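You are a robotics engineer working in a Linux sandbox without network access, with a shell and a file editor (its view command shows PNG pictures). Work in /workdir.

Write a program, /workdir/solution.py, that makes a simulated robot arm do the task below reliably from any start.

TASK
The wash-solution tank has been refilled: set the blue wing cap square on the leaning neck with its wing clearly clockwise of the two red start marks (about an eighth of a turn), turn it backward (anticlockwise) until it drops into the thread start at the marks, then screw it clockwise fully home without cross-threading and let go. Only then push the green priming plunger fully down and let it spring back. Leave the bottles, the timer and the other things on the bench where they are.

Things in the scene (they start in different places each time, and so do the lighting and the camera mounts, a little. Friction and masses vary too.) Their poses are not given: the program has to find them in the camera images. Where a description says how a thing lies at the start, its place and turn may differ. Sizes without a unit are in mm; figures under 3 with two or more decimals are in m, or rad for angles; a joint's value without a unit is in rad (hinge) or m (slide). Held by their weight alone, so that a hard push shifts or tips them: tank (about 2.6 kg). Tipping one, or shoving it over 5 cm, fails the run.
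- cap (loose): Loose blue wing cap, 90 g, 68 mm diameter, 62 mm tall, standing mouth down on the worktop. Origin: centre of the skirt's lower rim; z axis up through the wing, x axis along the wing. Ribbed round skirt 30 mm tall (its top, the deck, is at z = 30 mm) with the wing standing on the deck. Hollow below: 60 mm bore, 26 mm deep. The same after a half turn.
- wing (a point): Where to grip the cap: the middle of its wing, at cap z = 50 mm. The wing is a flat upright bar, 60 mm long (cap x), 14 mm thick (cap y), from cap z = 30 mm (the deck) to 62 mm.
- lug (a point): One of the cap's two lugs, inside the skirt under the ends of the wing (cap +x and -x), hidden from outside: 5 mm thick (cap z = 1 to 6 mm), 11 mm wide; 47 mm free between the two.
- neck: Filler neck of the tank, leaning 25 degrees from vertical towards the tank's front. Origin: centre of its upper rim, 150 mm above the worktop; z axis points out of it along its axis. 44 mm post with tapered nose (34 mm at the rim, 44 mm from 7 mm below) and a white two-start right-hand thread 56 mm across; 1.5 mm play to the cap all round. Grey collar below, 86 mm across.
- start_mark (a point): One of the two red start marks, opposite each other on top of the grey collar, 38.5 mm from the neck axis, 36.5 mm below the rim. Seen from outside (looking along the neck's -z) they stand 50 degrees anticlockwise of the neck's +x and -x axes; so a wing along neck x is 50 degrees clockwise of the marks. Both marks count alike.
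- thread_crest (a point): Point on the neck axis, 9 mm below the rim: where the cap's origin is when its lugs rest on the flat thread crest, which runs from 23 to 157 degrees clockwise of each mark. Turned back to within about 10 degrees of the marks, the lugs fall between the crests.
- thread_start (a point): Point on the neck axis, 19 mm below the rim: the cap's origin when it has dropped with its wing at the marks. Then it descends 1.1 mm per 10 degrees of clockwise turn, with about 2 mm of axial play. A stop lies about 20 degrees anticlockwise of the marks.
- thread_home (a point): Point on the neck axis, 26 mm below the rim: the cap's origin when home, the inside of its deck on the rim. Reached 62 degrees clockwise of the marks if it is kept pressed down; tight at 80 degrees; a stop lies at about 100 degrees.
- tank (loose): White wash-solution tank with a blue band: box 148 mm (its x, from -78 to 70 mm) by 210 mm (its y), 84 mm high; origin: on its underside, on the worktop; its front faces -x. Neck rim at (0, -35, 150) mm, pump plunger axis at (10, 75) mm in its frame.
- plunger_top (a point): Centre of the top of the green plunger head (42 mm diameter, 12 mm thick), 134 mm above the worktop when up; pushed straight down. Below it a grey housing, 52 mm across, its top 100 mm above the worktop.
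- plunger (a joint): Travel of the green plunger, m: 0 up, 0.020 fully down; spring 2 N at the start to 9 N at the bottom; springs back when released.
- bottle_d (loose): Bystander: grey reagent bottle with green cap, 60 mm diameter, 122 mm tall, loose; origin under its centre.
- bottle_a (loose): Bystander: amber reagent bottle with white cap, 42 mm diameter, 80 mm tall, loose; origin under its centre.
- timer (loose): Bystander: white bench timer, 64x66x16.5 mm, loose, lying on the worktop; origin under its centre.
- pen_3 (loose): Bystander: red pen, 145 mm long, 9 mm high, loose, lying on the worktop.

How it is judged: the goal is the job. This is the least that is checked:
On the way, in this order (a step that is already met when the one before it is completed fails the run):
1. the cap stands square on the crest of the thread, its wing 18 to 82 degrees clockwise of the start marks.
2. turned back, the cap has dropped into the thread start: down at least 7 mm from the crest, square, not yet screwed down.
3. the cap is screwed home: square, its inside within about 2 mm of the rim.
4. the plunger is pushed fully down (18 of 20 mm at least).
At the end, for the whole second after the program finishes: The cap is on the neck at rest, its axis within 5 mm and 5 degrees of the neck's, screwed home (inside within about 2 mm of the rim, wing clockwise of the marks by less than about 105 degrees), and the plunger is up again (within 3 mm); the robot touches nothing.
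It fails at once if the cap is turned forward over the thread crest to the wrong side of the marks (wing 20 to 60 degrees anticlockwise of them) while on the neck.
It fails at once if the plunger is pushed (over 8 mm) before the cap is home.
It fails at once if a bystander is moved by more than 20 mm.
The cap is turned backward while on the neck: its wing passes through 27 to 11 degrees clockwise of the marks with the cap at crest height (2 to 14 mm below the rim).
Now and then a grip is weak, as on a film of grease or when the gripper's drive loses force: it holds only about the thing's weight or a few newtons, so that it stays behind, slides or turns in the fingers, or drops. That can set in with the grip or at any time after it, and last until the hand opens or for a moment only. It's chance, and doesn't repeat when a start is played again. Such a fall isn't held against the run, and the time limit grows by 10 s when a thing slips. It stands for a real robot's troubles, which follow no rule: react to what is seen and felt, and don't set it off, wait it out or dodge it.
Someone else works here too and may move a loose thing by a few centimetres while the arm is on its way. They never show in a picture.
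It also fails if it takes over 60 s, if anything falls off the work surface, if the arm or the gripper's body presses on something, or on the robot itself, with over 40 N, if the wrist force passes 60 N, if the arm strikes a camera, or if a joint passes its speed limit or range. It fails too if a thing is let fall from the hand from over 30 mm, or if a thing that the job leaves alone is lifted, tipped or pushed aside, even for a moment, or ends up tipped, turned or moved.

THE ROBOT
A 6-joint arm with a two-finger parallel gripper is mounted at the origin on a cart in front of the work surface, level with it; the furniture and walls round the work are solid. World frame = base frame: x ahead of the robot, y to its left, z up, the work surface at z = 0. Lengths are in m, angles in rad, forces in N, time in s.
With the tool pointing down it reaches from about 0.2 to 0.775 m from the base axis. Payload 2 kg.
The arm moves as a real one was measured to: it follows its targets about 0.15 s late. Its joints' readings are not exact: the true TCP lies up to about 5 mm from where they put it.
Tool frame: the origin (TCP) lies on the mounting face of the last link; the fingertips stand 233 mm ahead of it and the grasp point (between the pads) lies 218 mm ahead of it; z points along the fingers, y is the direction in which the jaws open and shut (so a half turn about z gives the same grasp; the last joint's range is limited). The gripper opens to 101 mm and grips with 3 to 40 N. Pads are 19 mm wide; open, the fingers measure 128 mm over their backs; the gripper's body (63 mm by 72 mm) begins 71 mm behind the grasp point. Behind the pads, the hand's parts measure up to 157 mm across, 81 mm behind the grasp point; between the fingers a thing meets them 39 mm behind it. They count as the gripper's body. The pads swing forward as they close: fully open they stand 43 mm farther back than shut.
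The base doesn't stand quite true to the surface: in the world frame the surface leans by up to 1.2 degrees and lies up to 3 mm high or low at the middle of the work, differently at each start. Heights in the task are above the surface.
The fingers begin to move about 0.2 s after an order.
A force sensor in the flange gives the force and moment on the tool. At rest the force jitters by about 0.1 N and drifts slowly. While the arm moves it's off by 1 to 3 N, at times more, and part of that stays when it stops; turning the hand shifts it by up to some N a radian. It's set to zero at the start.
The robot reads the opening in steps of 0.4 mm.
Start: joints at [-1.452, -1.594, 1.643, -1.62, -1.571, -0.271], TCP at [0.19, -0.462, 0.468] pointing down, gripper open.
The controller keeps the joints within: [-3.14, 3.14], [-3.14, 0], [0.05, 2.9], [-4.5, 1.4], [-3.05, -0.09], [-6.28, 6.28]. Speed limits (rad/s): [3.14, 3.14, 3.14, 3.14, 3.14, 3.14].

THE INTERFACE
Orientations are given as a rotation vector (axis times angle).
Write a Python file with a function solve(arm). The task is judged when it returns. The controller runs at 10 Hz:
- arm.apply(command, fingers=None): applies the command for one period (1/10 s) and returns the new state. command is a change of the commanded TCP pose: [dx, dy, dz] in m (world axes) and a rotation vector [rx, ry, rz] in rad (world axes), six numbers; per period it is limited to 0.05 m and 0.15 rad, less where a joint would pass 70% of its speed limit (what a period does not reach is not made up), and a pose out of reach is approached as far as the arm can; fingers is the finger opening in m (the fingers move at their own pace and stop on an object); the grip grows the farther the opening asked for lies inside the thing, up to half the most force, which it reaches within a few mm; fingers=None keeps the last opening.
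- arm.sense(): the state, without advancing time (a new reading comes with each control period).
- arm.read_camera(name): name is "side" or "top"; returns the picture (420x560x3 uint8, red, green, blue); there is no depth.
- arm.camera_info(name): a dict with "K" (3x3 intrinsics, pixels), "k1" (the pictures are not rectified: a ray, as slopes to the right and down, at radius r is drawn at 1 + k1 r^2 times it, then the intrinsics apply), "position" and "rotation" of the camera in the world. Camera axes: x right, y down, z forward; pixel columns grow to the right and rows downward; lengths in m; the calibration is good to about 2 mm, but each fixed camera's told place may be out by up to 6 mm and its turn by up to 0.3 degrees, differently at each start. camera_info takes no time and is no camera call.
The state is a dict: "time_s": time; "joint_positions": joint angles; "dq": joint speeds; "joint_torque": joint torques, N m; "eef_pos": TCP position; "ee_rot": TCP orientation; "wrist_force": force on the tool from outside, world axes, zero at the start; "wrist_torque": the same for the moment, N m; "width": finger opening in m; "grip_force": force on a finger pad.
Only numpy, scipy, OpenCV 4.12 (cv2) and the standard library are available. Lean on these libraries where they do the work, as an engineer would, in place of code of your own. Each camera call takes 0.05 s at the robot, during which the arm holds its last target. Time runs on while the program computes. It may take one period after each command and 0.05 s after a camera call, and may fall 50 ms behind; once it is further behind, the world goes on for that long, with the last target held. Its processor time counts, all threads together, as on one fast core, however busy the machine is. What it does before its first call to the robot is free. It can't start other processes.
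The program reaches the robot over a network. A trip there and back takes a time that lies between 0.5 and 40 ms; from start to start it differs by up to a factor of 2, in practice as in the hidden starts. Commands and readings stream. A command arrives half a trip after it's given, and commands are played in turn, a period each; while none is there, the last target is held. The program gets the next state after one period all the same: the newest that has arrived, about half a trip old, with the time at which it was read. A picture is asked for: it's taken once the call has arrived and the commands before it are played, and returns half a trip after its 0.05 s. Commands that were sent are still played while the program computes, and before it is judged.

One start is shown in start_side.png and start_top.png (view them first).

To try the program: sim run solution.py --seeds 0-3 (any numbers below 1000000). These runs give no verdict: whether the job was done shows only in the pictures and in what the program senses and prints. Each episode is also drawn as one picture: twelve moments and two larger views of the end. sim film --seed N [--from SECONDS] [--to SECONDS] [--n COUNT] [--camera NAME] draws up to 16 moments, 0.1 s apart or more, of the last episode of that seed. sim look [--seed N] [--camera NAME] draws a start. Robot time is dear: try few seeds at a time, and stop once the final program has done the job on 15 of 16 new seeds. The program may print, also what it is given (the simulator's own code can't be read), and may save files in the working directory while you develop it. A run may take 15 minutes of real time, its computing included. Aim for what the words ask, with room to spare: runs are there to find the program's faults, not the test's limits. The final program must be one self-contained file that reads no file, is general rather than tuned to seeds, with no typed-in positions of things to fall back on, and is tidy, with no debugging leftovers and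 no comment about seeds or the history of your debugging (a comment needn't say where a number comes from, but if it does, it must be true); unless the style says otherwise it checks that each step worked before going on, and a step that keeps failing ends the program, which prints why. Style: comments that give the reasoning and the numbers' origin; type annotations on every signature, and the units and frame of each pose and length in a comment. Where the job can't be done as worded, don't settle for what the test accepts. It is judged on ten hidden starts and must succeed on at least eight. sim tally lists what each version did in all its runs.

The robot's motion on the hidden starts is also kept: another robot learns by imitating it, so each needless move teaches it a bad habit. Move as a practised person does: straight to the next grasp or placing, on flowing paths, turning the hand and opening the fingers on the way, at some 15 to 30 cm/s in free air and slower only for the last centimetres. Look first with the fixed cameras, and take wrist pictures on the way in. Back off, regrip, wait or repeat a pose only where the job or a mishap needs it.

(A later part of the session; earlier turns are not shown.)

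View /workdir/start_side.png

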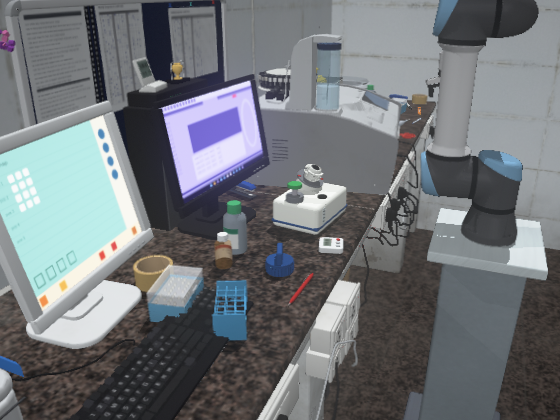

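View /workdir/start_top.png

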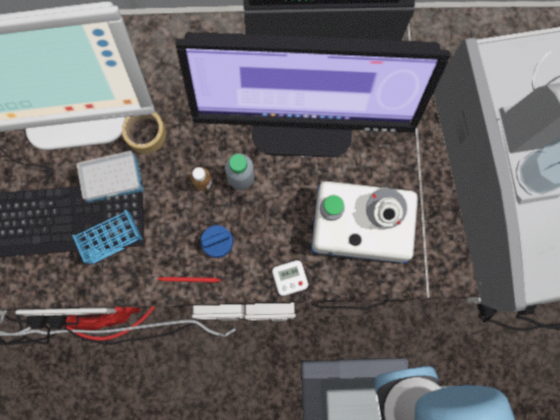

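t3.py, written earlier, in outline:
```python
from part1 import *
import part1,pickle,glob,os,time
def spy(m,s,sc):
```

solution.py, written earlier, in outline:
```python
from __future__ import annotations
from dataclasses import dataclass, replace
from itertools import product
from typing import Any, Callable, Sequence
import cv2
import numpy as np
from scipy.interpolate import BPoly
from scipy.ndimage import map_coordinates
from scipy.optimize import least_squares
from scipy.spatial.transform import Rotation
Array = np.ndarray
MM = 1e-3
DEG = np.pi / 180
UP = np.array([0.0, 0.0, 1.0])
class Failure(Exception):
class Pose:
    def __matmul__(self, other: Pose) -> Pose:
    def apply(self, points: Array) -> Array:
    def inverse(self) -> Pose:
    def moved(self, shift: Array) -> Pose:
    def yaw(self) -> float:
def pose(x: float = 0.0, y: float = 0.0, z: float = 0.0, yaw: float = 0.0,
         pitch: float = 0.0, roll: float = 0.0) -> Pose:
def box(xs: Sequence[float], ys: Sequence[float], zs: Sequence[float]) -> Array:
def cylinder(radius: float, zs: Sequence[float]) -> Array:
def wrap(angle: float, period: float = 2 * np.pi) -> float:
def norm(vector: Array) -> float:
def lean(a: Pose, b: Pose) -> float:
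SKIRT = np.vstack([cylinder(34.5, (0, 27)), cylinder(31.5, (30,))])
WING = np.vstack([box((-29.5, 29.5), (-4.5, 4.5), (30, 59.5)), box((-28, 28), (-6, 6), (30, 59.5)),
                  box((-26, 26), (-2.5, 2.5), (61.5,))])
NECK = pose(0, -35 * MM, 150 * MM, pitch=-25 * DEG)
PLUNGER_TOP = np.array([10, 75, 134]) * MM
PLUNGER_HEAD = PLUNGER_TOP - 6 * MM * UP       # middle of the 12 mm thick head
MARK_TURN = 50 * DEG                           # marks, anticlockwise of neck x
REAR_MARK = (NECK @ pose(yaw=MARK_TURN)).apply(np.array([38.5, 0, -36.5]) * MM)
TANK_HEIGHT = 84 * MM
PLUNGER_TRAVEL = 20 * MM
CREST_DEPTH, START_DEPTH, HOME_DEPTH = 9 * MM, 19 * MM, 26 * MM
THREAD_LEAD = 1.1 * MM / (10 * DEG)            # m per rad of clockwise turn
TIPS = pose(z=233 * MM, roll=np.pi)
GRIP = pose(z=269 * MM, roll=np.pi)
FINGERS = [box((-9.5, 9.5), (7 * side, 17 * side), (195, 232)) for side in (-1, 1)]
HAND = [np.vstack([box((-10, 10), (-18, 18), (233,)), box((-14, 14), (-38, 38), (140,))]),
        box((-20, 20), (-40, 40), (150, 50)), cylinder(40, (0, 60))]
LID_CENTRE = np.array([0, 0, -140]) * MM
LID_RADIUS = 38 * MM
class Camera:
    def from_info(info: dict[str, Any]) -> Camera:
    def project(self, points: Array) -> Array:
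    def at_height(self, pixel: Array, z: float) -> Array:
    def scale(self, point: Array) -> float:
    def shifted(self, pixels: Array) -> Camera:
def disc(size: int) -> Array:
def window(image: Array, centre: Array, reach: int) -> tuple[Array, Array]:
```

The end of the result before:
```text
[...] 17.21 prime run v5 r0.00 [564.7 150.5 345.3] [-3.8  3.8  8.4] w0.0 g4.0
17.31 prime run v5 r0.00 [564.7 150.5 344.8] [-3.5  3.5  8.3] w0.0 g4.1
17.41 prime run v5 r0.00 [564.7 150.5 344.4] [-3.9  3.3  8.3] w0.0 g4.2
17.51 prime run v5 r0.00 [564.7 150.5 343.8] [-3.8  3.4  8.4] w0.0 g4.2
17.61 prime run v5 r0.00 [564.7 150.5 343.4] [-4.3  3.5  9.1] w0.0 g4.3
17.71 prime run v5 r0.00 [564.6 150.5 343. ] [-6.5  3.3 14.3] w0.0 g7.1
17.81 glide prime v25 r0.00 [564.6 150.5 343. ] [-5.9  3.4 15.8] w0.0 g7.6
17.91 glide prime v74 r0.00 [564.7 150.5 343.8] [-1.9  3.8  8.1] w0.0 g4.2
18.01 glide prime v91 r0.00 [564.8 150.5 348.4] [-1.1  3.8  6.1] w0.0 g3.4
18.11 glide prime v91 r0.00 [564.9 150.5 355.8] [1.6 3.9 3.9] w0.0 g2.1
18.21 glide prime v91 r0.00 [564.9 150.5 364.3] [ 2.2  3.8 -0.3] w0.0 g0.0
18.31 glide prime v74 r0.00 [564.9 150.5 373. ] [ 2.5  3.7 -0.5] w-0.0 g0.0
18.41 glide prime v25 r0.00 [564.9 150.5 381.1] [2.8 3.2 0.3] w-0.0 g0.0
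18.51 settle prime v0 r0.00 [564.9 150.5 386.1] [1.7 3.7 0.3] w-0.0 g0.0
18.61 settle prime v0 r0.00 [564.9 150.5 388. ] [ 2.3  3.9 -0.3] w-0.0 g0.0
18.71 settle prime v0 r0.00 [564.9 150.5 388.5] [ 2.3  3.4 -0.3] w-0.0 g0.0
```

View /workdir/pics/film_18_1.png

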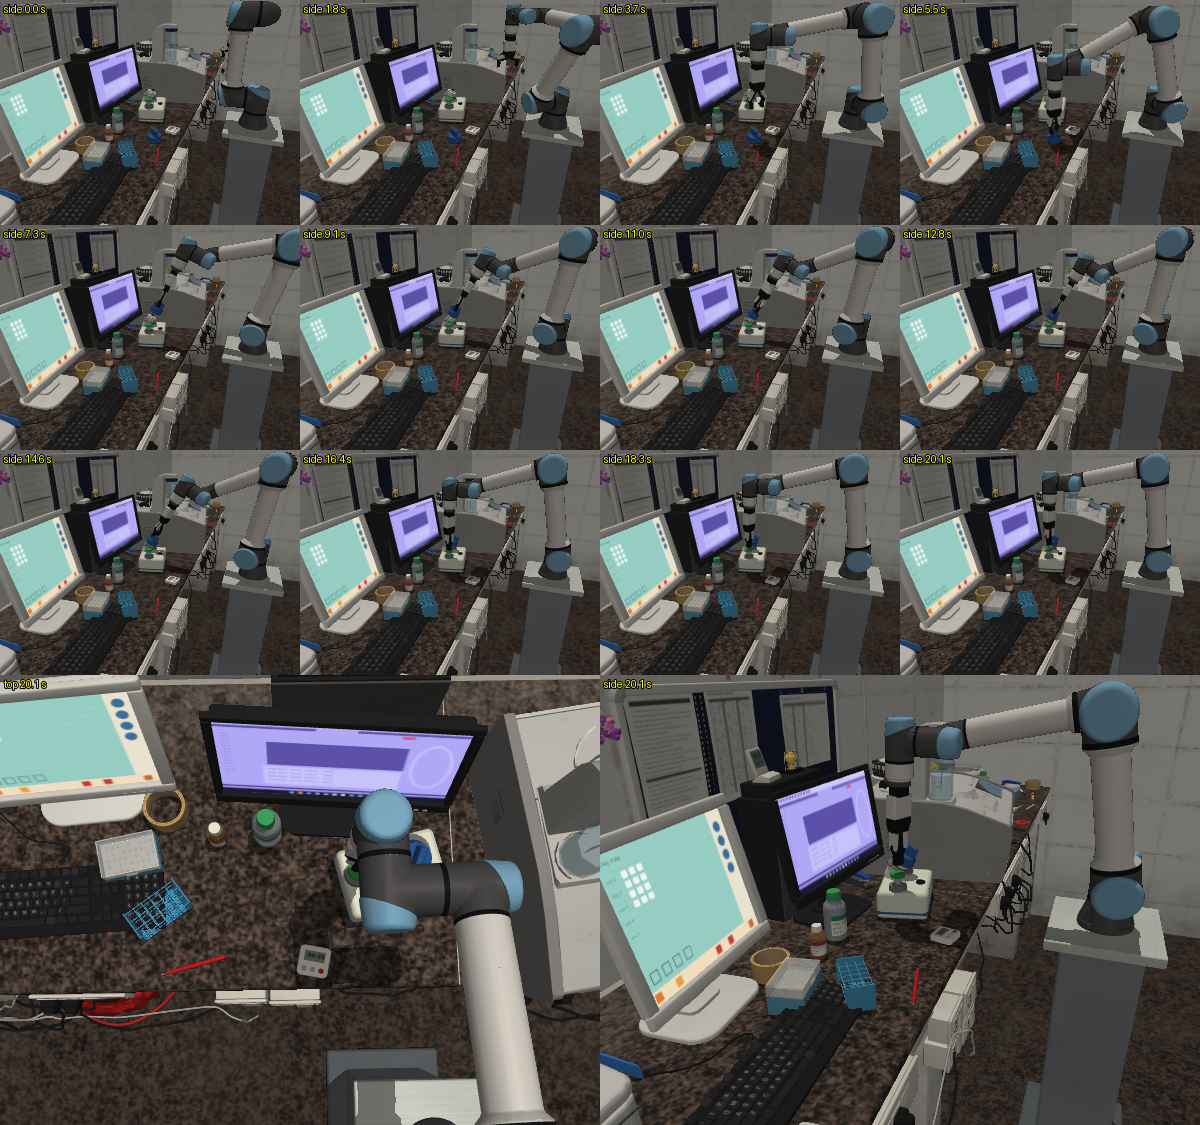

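```bash
cd /workdir; cat > x1.py <<'E'

def _run(s):
    r=s.robot;s.pick_up();print('lid',s.offset/MM);s.carry();h,o=s.held,s.offset;T0=r.target
    for a in (45,135,180,-45,0):
        if a==-45:r.glide(pose(),[],T0@pose(yaw=70*DEG))
        r.glide(pose(),[],(T0@pose(yaw=a*DEG)).moved(UP*a*1e-5));[r.step(r.target) for _ in range(4)];print(a,end=' ');s.look_at_neck();print('    ',r.force,r.moment*100)
    th=s.start_thread()
    for _ in range(6):th.advance(-.8*MM)
    c=th.aside.copy()
    def go(a):th.aside=a;r.step(th.cap_at(th.depth,th.turn)@th.held.inverse())
    for d in (140,320,50,230):
        u=np.array([np.cos(d*DEG),np.sin(d*DEG)]);[go(c) for _ in range(4)];f0=th.feel()[1];o=[]
        for k in range(1,16):
            go(c+u*k*.3*MM);f=(th.feel()[1]-f0)@u;o.append(f)
            if f<-2:break
        print(d,round(c@u/MM,1),np.array(o))
    [go(c) for _ in range(4)];s.look_at_neck()
Job.run=_run
E
cat solution.py x1.py wrap.py > e2.py; sim run e2.py --seeds 3-4
```

```text
seed 3: ran (29.28 s, 0.16 s of it while the program computed)
  peaks (forces smoothed over 0.04 s; joint_speed as a share of its limit): {'wrist_N': 6.95, 'joint_speed': 0.48}; upsets: ['cap was moved 25 mm at 2.8 s']
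  printed:
    lid [0.2 2.5 0. ]
    look 8.1 True held [ -8.2 274.9] piv 5.2 off [-2.6  6.3 -7.1] cap [-3.1 -4.4 27.5] [5.2 0.3] dtank 0.0
    45 look 9.5 True held [-10.3 275.6] piv 6.0 off [-4.   9.3 -6.7] cap [-1.6 -0.3 26.3] [ 4.5 -4. ] dtank 0.0
         [-1.5  0.3 -0.8] [-9.3 90.1 -0.5]
    135 look 11.5 True held [ -3.4 273.7] piv -2.0 off [-1.8  4.2 -7.5] cap [ 7.5  0.6 30.5] [1.4 1.5] dtank 0.0
         [ 0.2 -1.6 -1. ] [-11.7  87.8   0.3]
    180 look 12.9 True held [ -3. 275.] piv -0.7 off [-2.9  5.8 -7.3] cap [ 9.2 -3.4 29.1] [0.8 0. ] dtank 0.0
         [-0.4 -2.3 -1.2] [-11.7  89.9   0.9]
    -45 look 17.1 True held [ -8.1 273.3] piv 7.2 off [-1.6  4.8 -7.3] cap [-1.2 -8.5 29.1] [4.9 5.4] dtank 0.0
         [-2.8 -0.4 -2.2] [-10.3  91.3   0.2]
    0 look 18.5 True held [ -8.  274.8] piv 5.2 off [-2.4  6.4 -6.9] cap [-3.2 -4.5 27.5] [5.2 0.3] dtank 0.0
         [-1.3 -0.3 -1.5] [-9.6 89.3 -0.2]
    lower True 7.4 [0. 0.]; lower True 18.0 [-1.1 -0.8]; 140 0.6 [-0.1 -0.5 -1.4 -2.6]
    320 -0.6 [-0.1 -0.3 -0.3 -0.4 -0.3 -0.3 -0.4 -0.3 -0.3 -0.3 -0.3 -0.7 -1.3 -2.3]
    50 -1.4 [-0.1 -0.7 -1.6 -2.4]
    230 1.4 [-0.1 -0.4 -0.4 -0.4 -0.4 -0.4 -0.4 -0.4 -0.6 -1.3 -2.1]
    look 27.9 True held [ -8.1 274.1] piv 6.7 off [-2.   4.9 -7.1] cap [ -1.8   0.7 -12.5] [1.  1.2] dtank 0.0
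    The cap is screwed home and the pump is primed.
    data/r_2647856_2797.pkl
seed 4: ran (28.98 s, 0.17 s of it while the program computed)
  peaks (forces smoothed over 0.04 s; joint_speed as a share of its limit): {'wrist_N': 5.77, 'joint_speed': 0.36}
  printed:
    lid [ 5.5 -2.6  0. ]
    look 8.0 True held [ -7.1 264.9] piv 5.7 off [ 2.2 -0.3  1.3] cap [-4.5 -2.1 29.3] [5.7 0.3] dtank 0.0
    45 look 9.4 True held [ -8.6 264.1] piv 3.0 off [1.5 3.7 1.8] cap [-2.7  0.1 29.5] [ 2.3 -2. ] dtank 0.0
         [ 0.3 -0.3 -1.6] [ 9.9 90.5 -0.3]
    135 look 11.4 True held [ -0.8 265.7] piv -2.8 off [ 4.4 -1.7 -0.1] cap [ 2.1 -0.1 32. ] [1.9 2. ] dtank 0.0
         [-0.8  5.3 -2.6] [24.9 94.1  8. ]
    180 look 12.8 True held [  0.3 266.1] piv -2.5 off [ 2.9 -0.5  0.2] cap [ 2.9 -1.7 31. ] [2.5 0.1] dtank 0.0
         [ 2.3  6.5 -1.8] [28.1 86.9 13. ]
    -45 look 17.0 True held [ -5.3 264.9] piv 5.7 off [ 4.5 -2.   0.6] cap [-3.2 -4.4 30.7] [3.8 4.2] dtank 0.0
         [ 5.3 -0.2  0.4] [10.6 74.7  6.1]
    0 look 18.4 True held [ -7.  265.1] piv 5.7 off [ 2.3 -0.3  1.2] cap [-4.5 -2.2 29.3] [5.7 0.3] dtank 0.0
         [ 3.  -1.9 -0.8] [ 7.1 81.6  2.3]
    lower False 6.1 [-0.7  0.1]; look 21.1 True held [ -6.9 264.2] piv 4.9 off [ 1.5 -0.7  1.8] cap [-0.   0.6 -6.2] [-0.8 -0. ] dtank 0.0
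    The cap didn't settle on the thread's crest.
    look 22.2 True held [ -7.2 265.5] piv 5.7 off [ 2.6 -0.5  0.6] cap [-0.8 -0.4 28. ] [0.9 0. ] dtank 0.0
    lower True 6.5 [-0.1 -0. ]; lower False 6.1 [-0.4 -0. ]; look 26.0 True held [ -5.7 266. ] piv 5.9 off [ 4.5 -1.2  0.4] cap [-1.1  1.6 -5.3] [0.1 0.2] dtank 0.0
    The cap didn't drop into the thread start.
    look 27.6 True held [ -7.4 264.6] piv 5.5 off [ 2.2 -0.6  1. ] cap [-0.2 -0.3 27.6] [-0.4 -0. ] dtank 0.0
    Traceback (most recent call last):
      File "/workdir/e2.py", line 1026, in solve
        try:_solve(A)
            ~~~~~~^^^
      File "/workdir/e2.py", line 980, in solve
        Job(arm).run()
        ~~~~~~~~~~~~^^
      File "/workdir/e2.py", line 991, in _run
        for _ in range(6):th.advance(-.8*MM)
                          ^^^^^^^^^^
    AttributeError: 'NoneType' object has no attribute 'advance'
    
    data/r_3100172_2760.pkl
seed 3 drawn, picture: /workdir/pics/film_20_3.png
seed 4 drawn, picture: /workdir/pics/film_20_4.png
2 run
```

```bash
cd /workdir; cat > t5.py <<'E'
from solution import *
import pickle,glob
from t3 import draw
np.set_printoptions(precision=1,suppress=True,linewidth=200)
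def looks(f):
    L=pickle.load(open(f,'rb'));T=Camera.from_info(L['info']['top']);S=Camera.from_info(L['info']['side']);I=L['im']
    t=find_tank(T,S,I[0][1],I[1][1])
    for a,b in zip(I,I[1:]):
        if a[0]=='top' and a[3]=='look_at_neck':yield T,t,a[1],b[1],Pose(b[2]['eef_pos'],Rotation.from_rotvec(b[2]['ee_rot']).as_matrix())
if __name__=='__main__':
  rows=[]
  for f in ('data/r_2647856_2797.pkl','data/r_3100172_2760.pkl'):
    row=[]
    for i,(T,t,a,b,tcp) in enumerate(looks(f)):
        h,o=sight_held_cap(T,t.side,a,b,tcp,GRIP);hand=tcp.moved(-o);c=hand@h;S=t.side
        P=CapView(b,S.project(c.p),40).near(silhouette(S,c),2);P=P[distance_outside(P,silhouette(S,hand,FINGERS))>1.5]
        v=robust_fit(lambda v:distance_outside(P-v[:2],silhouette(S,c@pose(z=.03,pitch=v[2])@pose(z=-.03))),[0,0,0],[1,1,DEG])
        Q=CapView(a,T.project(c.p),40).near(silhouette(T,c),2);Q=Q[distance_outside(Q,silhouette(T,hand,HAND))>1.5]
        w=robust_fit(lambda v:distance_outside(Q-v[:2],silhouette(T,c))-v[2],[0,0,0],[1,1,1])
        print(i,'piv %.1f'%(np.arcsin(h.R[0,2])/DEG),'side only',v[:2],'%.1f'%(v[2]/DEG),'top',w)
        if i in(0,3,6):row.append(draw(b,S,c.apply(.03*UP),silhouette(S,c)+silhouette(S,hand,FINGERS)+silhouette(S,t.pose@NECK,[cylinder(17,(0,)),cylinder(28,(-8,)),cylinder(43,(-37,))]),z=9,r=34))
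    rows.append(np.hstack(row))
  cv2.imwrite('pics/z.png',np.vstack(rows))
E
python3 t5.py
```

View /workdir/pics/z.png

```text
0 piv 5.2 side only [-0.3 -0.1] -3.0 top [-0.8 -0.3 -0.8]
1 piv 5.9 side only [-0.3 -0.4] -4.7 top [-0.7  0.  -0.7]
2 piv -2.2 side only [-0.4  0.3] 5.0 top [-0.5 -0.3 -0.5]
3 piv -0.8 side only [-0.4 -0.1] 3.5 top [-0.3 -0.3 -0.6]
4 piv 7.2 side only [-0.3  0.2] -4.4 top [-0.4 -0.3 -0.5]
5 piv 5.2 side only [-0.3 -0.1] -3.0 top [-0.7 -0.3 -0.7]
6 piv 6.8 side only [-0.4  0.3] -4.6 top [-0.2 -0.1 -0.3]
0 piv 5.7 side only [-0.3 -0.2] -4.4 top [-0.1 -0.1 -0.3]
1 piv 2.6 side only [-0.7 -0.3] 0.1 top [-0.1  0.  -0.3]
2 piv -2.8 side only [-0.4  0.1] 4.6 top [ 0.   0.1 -0.1]
3 piv -2.5 side only [-0.3 -0.1] 3.7 top [-0.1 -0.5 -0.6]
4 piv 5.7 side only [-0.3  0.1] -5.0 top [ 0.1  0.2 -0. ]
5 piv 5.7 side only [-0.3 -0.2] -4.3 top [-0.2 -0.2 -0.3]
6 piv 4.9 side only [-0.2 -0.1] -3.3 top [ 0.1 -0.2 -0.3]
7 piv 5.6 side only [-0.3 -0.2] -3.8 top [ 0.   0.  -0.2]
8 piv 5.9 side only [-0.3  0.1] -3.3 top [-0.   0.  -0.1]
9 piv 5.5 side only [-0.3 -0.2] -3.6 top [ 0.1  0.1 -0.1]
```

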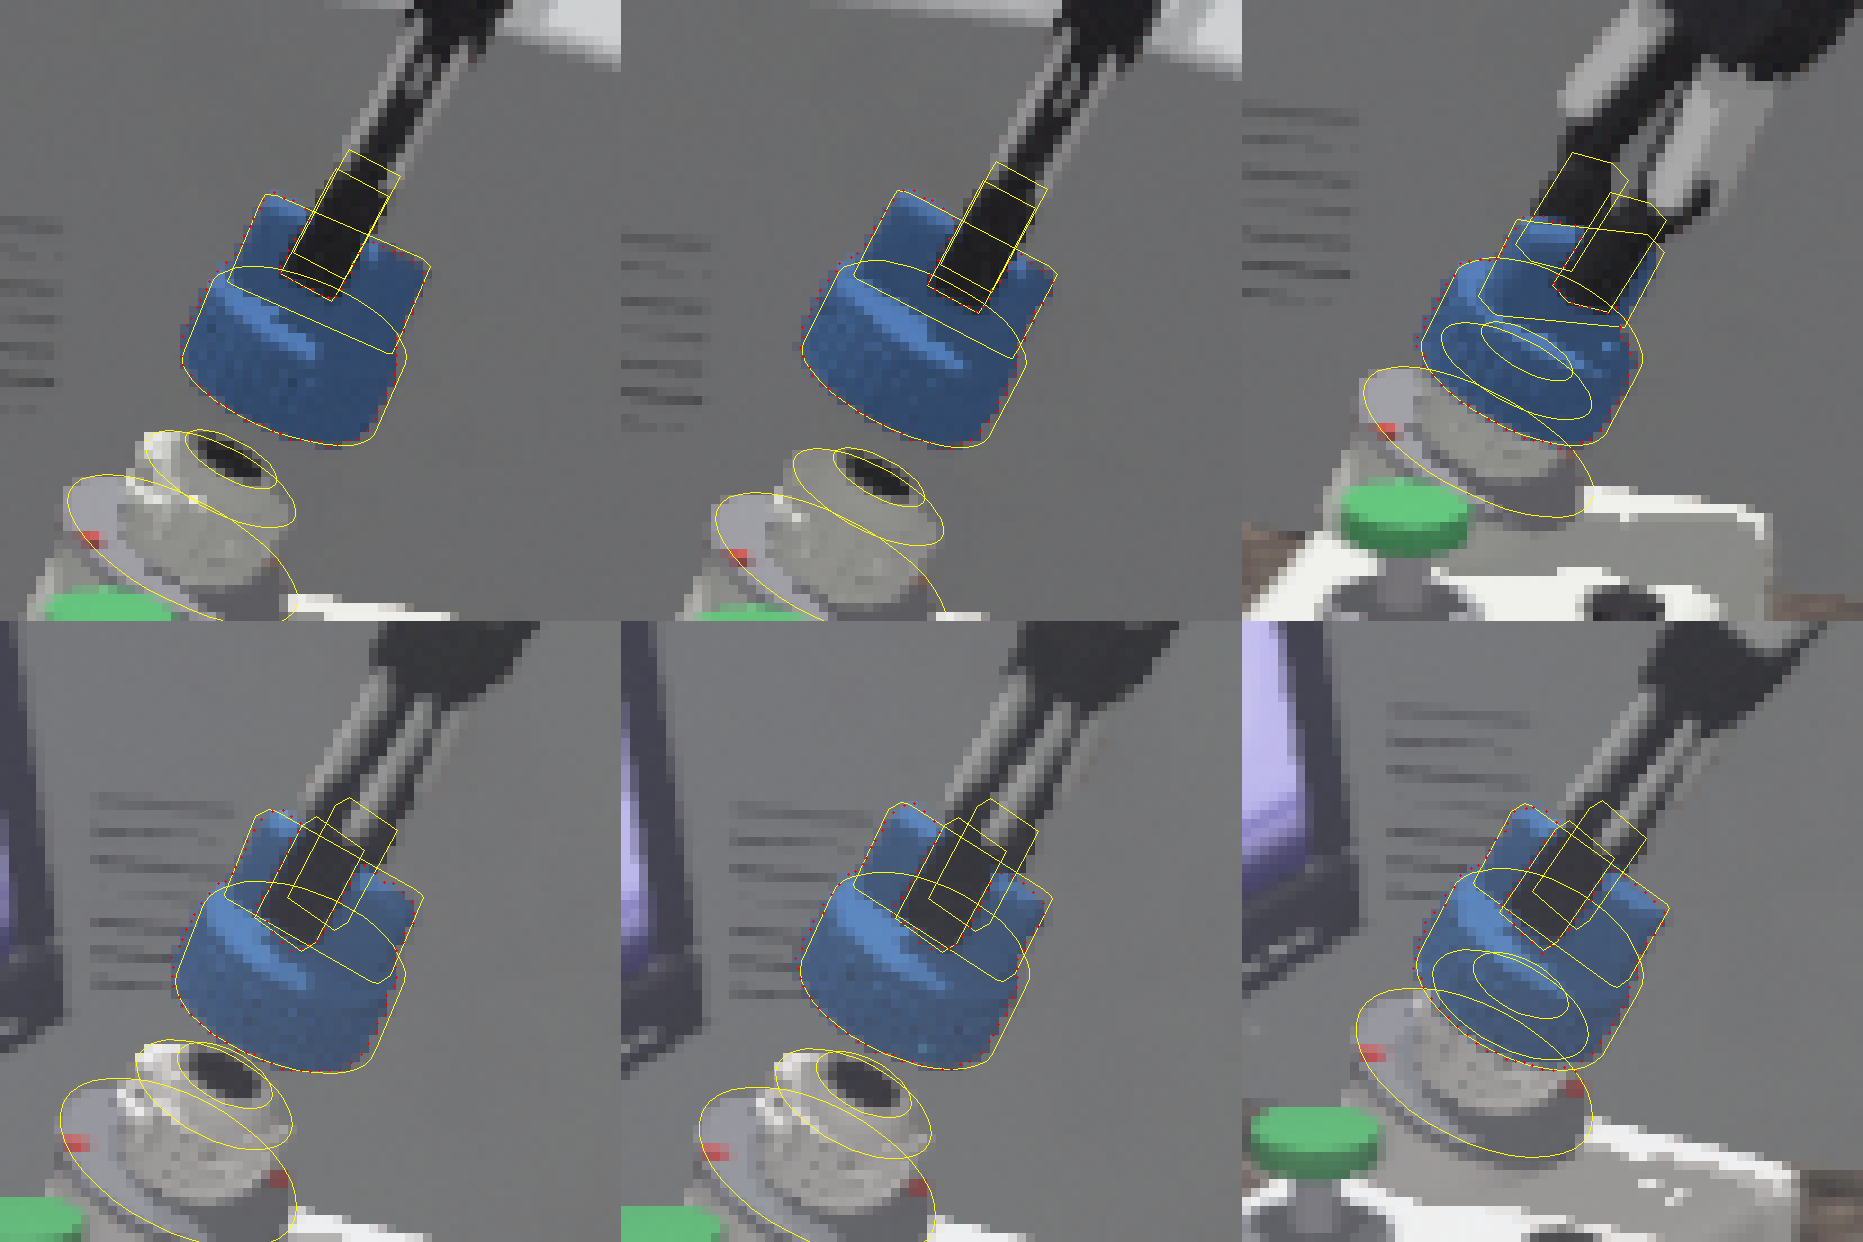

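```bash
cd /workdir; cat > t6.py <<'E'
from t5 import *
row=[]
for f in sorted(glob.glob('data/r_*')):
    for i,(T,t,a,b,tcp) in enumerate(looks(f)):
        if i:break
        h,o=sight_held_cap(T,t.side,a,b,tcp,GRIP);hand=tcp.moved(-o);c=hand@h;S=t.side
        P=CapView(b,S.project(c.p),40).near(silhouette(S,c),2);P=P[distance_outside(P,silhouette(S,hand,FINGERS))>1.5]
        F=lambda v:c@pose(x=v[0],z=.03+v[1],pitch=v[2])@pose(z=-.03)
        v=robust_fit(lambda v:distance_outside(P,silhouette(S,F(v))),[0,0,0],[MM,MM,DEG]);c2=F(v)
        print(f,t.side.K[:2,2]-t.head_side.K[:2,2],v*[1e3,1e3,57.3],np.arcsin(h.R[0,2])/DEG)
        u=np.round(T.project(c2.apply([.0345,0,0]))).astype(int);print(T.project(c2.apply([.0345,0,0])),a[u[1]-3:u[1]+6,u[0]].tolist())
        row.append(draw(a,T,c.apply(.01*UP),silhouette(T,c2)+silhouette(T,t.pose@NECK,[cylinder(28,(-8,)),cylinder(43,(-37,))]),z=10,r=30))
row.append(row[0]*0)
cv2.imwrite('pics/z.png',np.vstack([np.hstack(row[:3]),np.hstack(row[3:6])]))
E
python3 t6.py
```

View /workdir/pics/z.png

```text
data/r_2647856_2797.pkl [0.5 0.2] [ 0.9 -0.1 -3. ] 5.162725020142655
[404.3 183.1] [[147, 146, 152], [158, 157, 160], [176, 177, 175], [182, 184, 185], [151, 156, 163], [82, 93, 121], [49, 74, 118], [52, 88, 142], [59, 99, 161]]
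data/r_2726702_2023.pkl [0.4 0.6] [ 1.8  0.  -5.1] 3.529338557309158
[414.6 162.8] [[142, 143, 145], [144, 144, 144], [145, 145, 145], [137, 138, 140], [112, 117, 129], [74, 89, 119], [48, 73, 119], [51, 87, 140], [59, 95, 151]]
data/r_2921266_2426.pkl [-0.   0.4] [ 1.1 -0.2 -3.6] 4.756550109775223
[427.8 205.1] [[139, 140, 142], [161, 163, 162], [187, 187, 186], [192, 195, 194], [155, 160, 167], [91, 106, 133], [57, 83, 130], [58, 97, 153], [59, 97, 153]]
data/r_3100172_2760.pkl [-0.   0.1] [ 1.1 -0.1 -4.4] 5.65455309533747
[368.2 175.7] [[167, 167, 172], [198, 198, 200], [215, 215, 217], [198, 202, 207], [145, 155, 171], [79, 104, 141], [58, 100, 152], [73, 124, 184], [73, 128, 189]]
data/r_3145948_1879.pkl [0. 0.] [ 0.8 -0.3 -2.9] 3.148985618261239
[387.5 152.7] [[139, 141, 142], [145, 146, 145], [163, 166, 164], [146, 155, 161], [102, 116, 139], [54, 82, 120], [48, 82, 125], [54, 93, 146], [62, 105, 161]]
```

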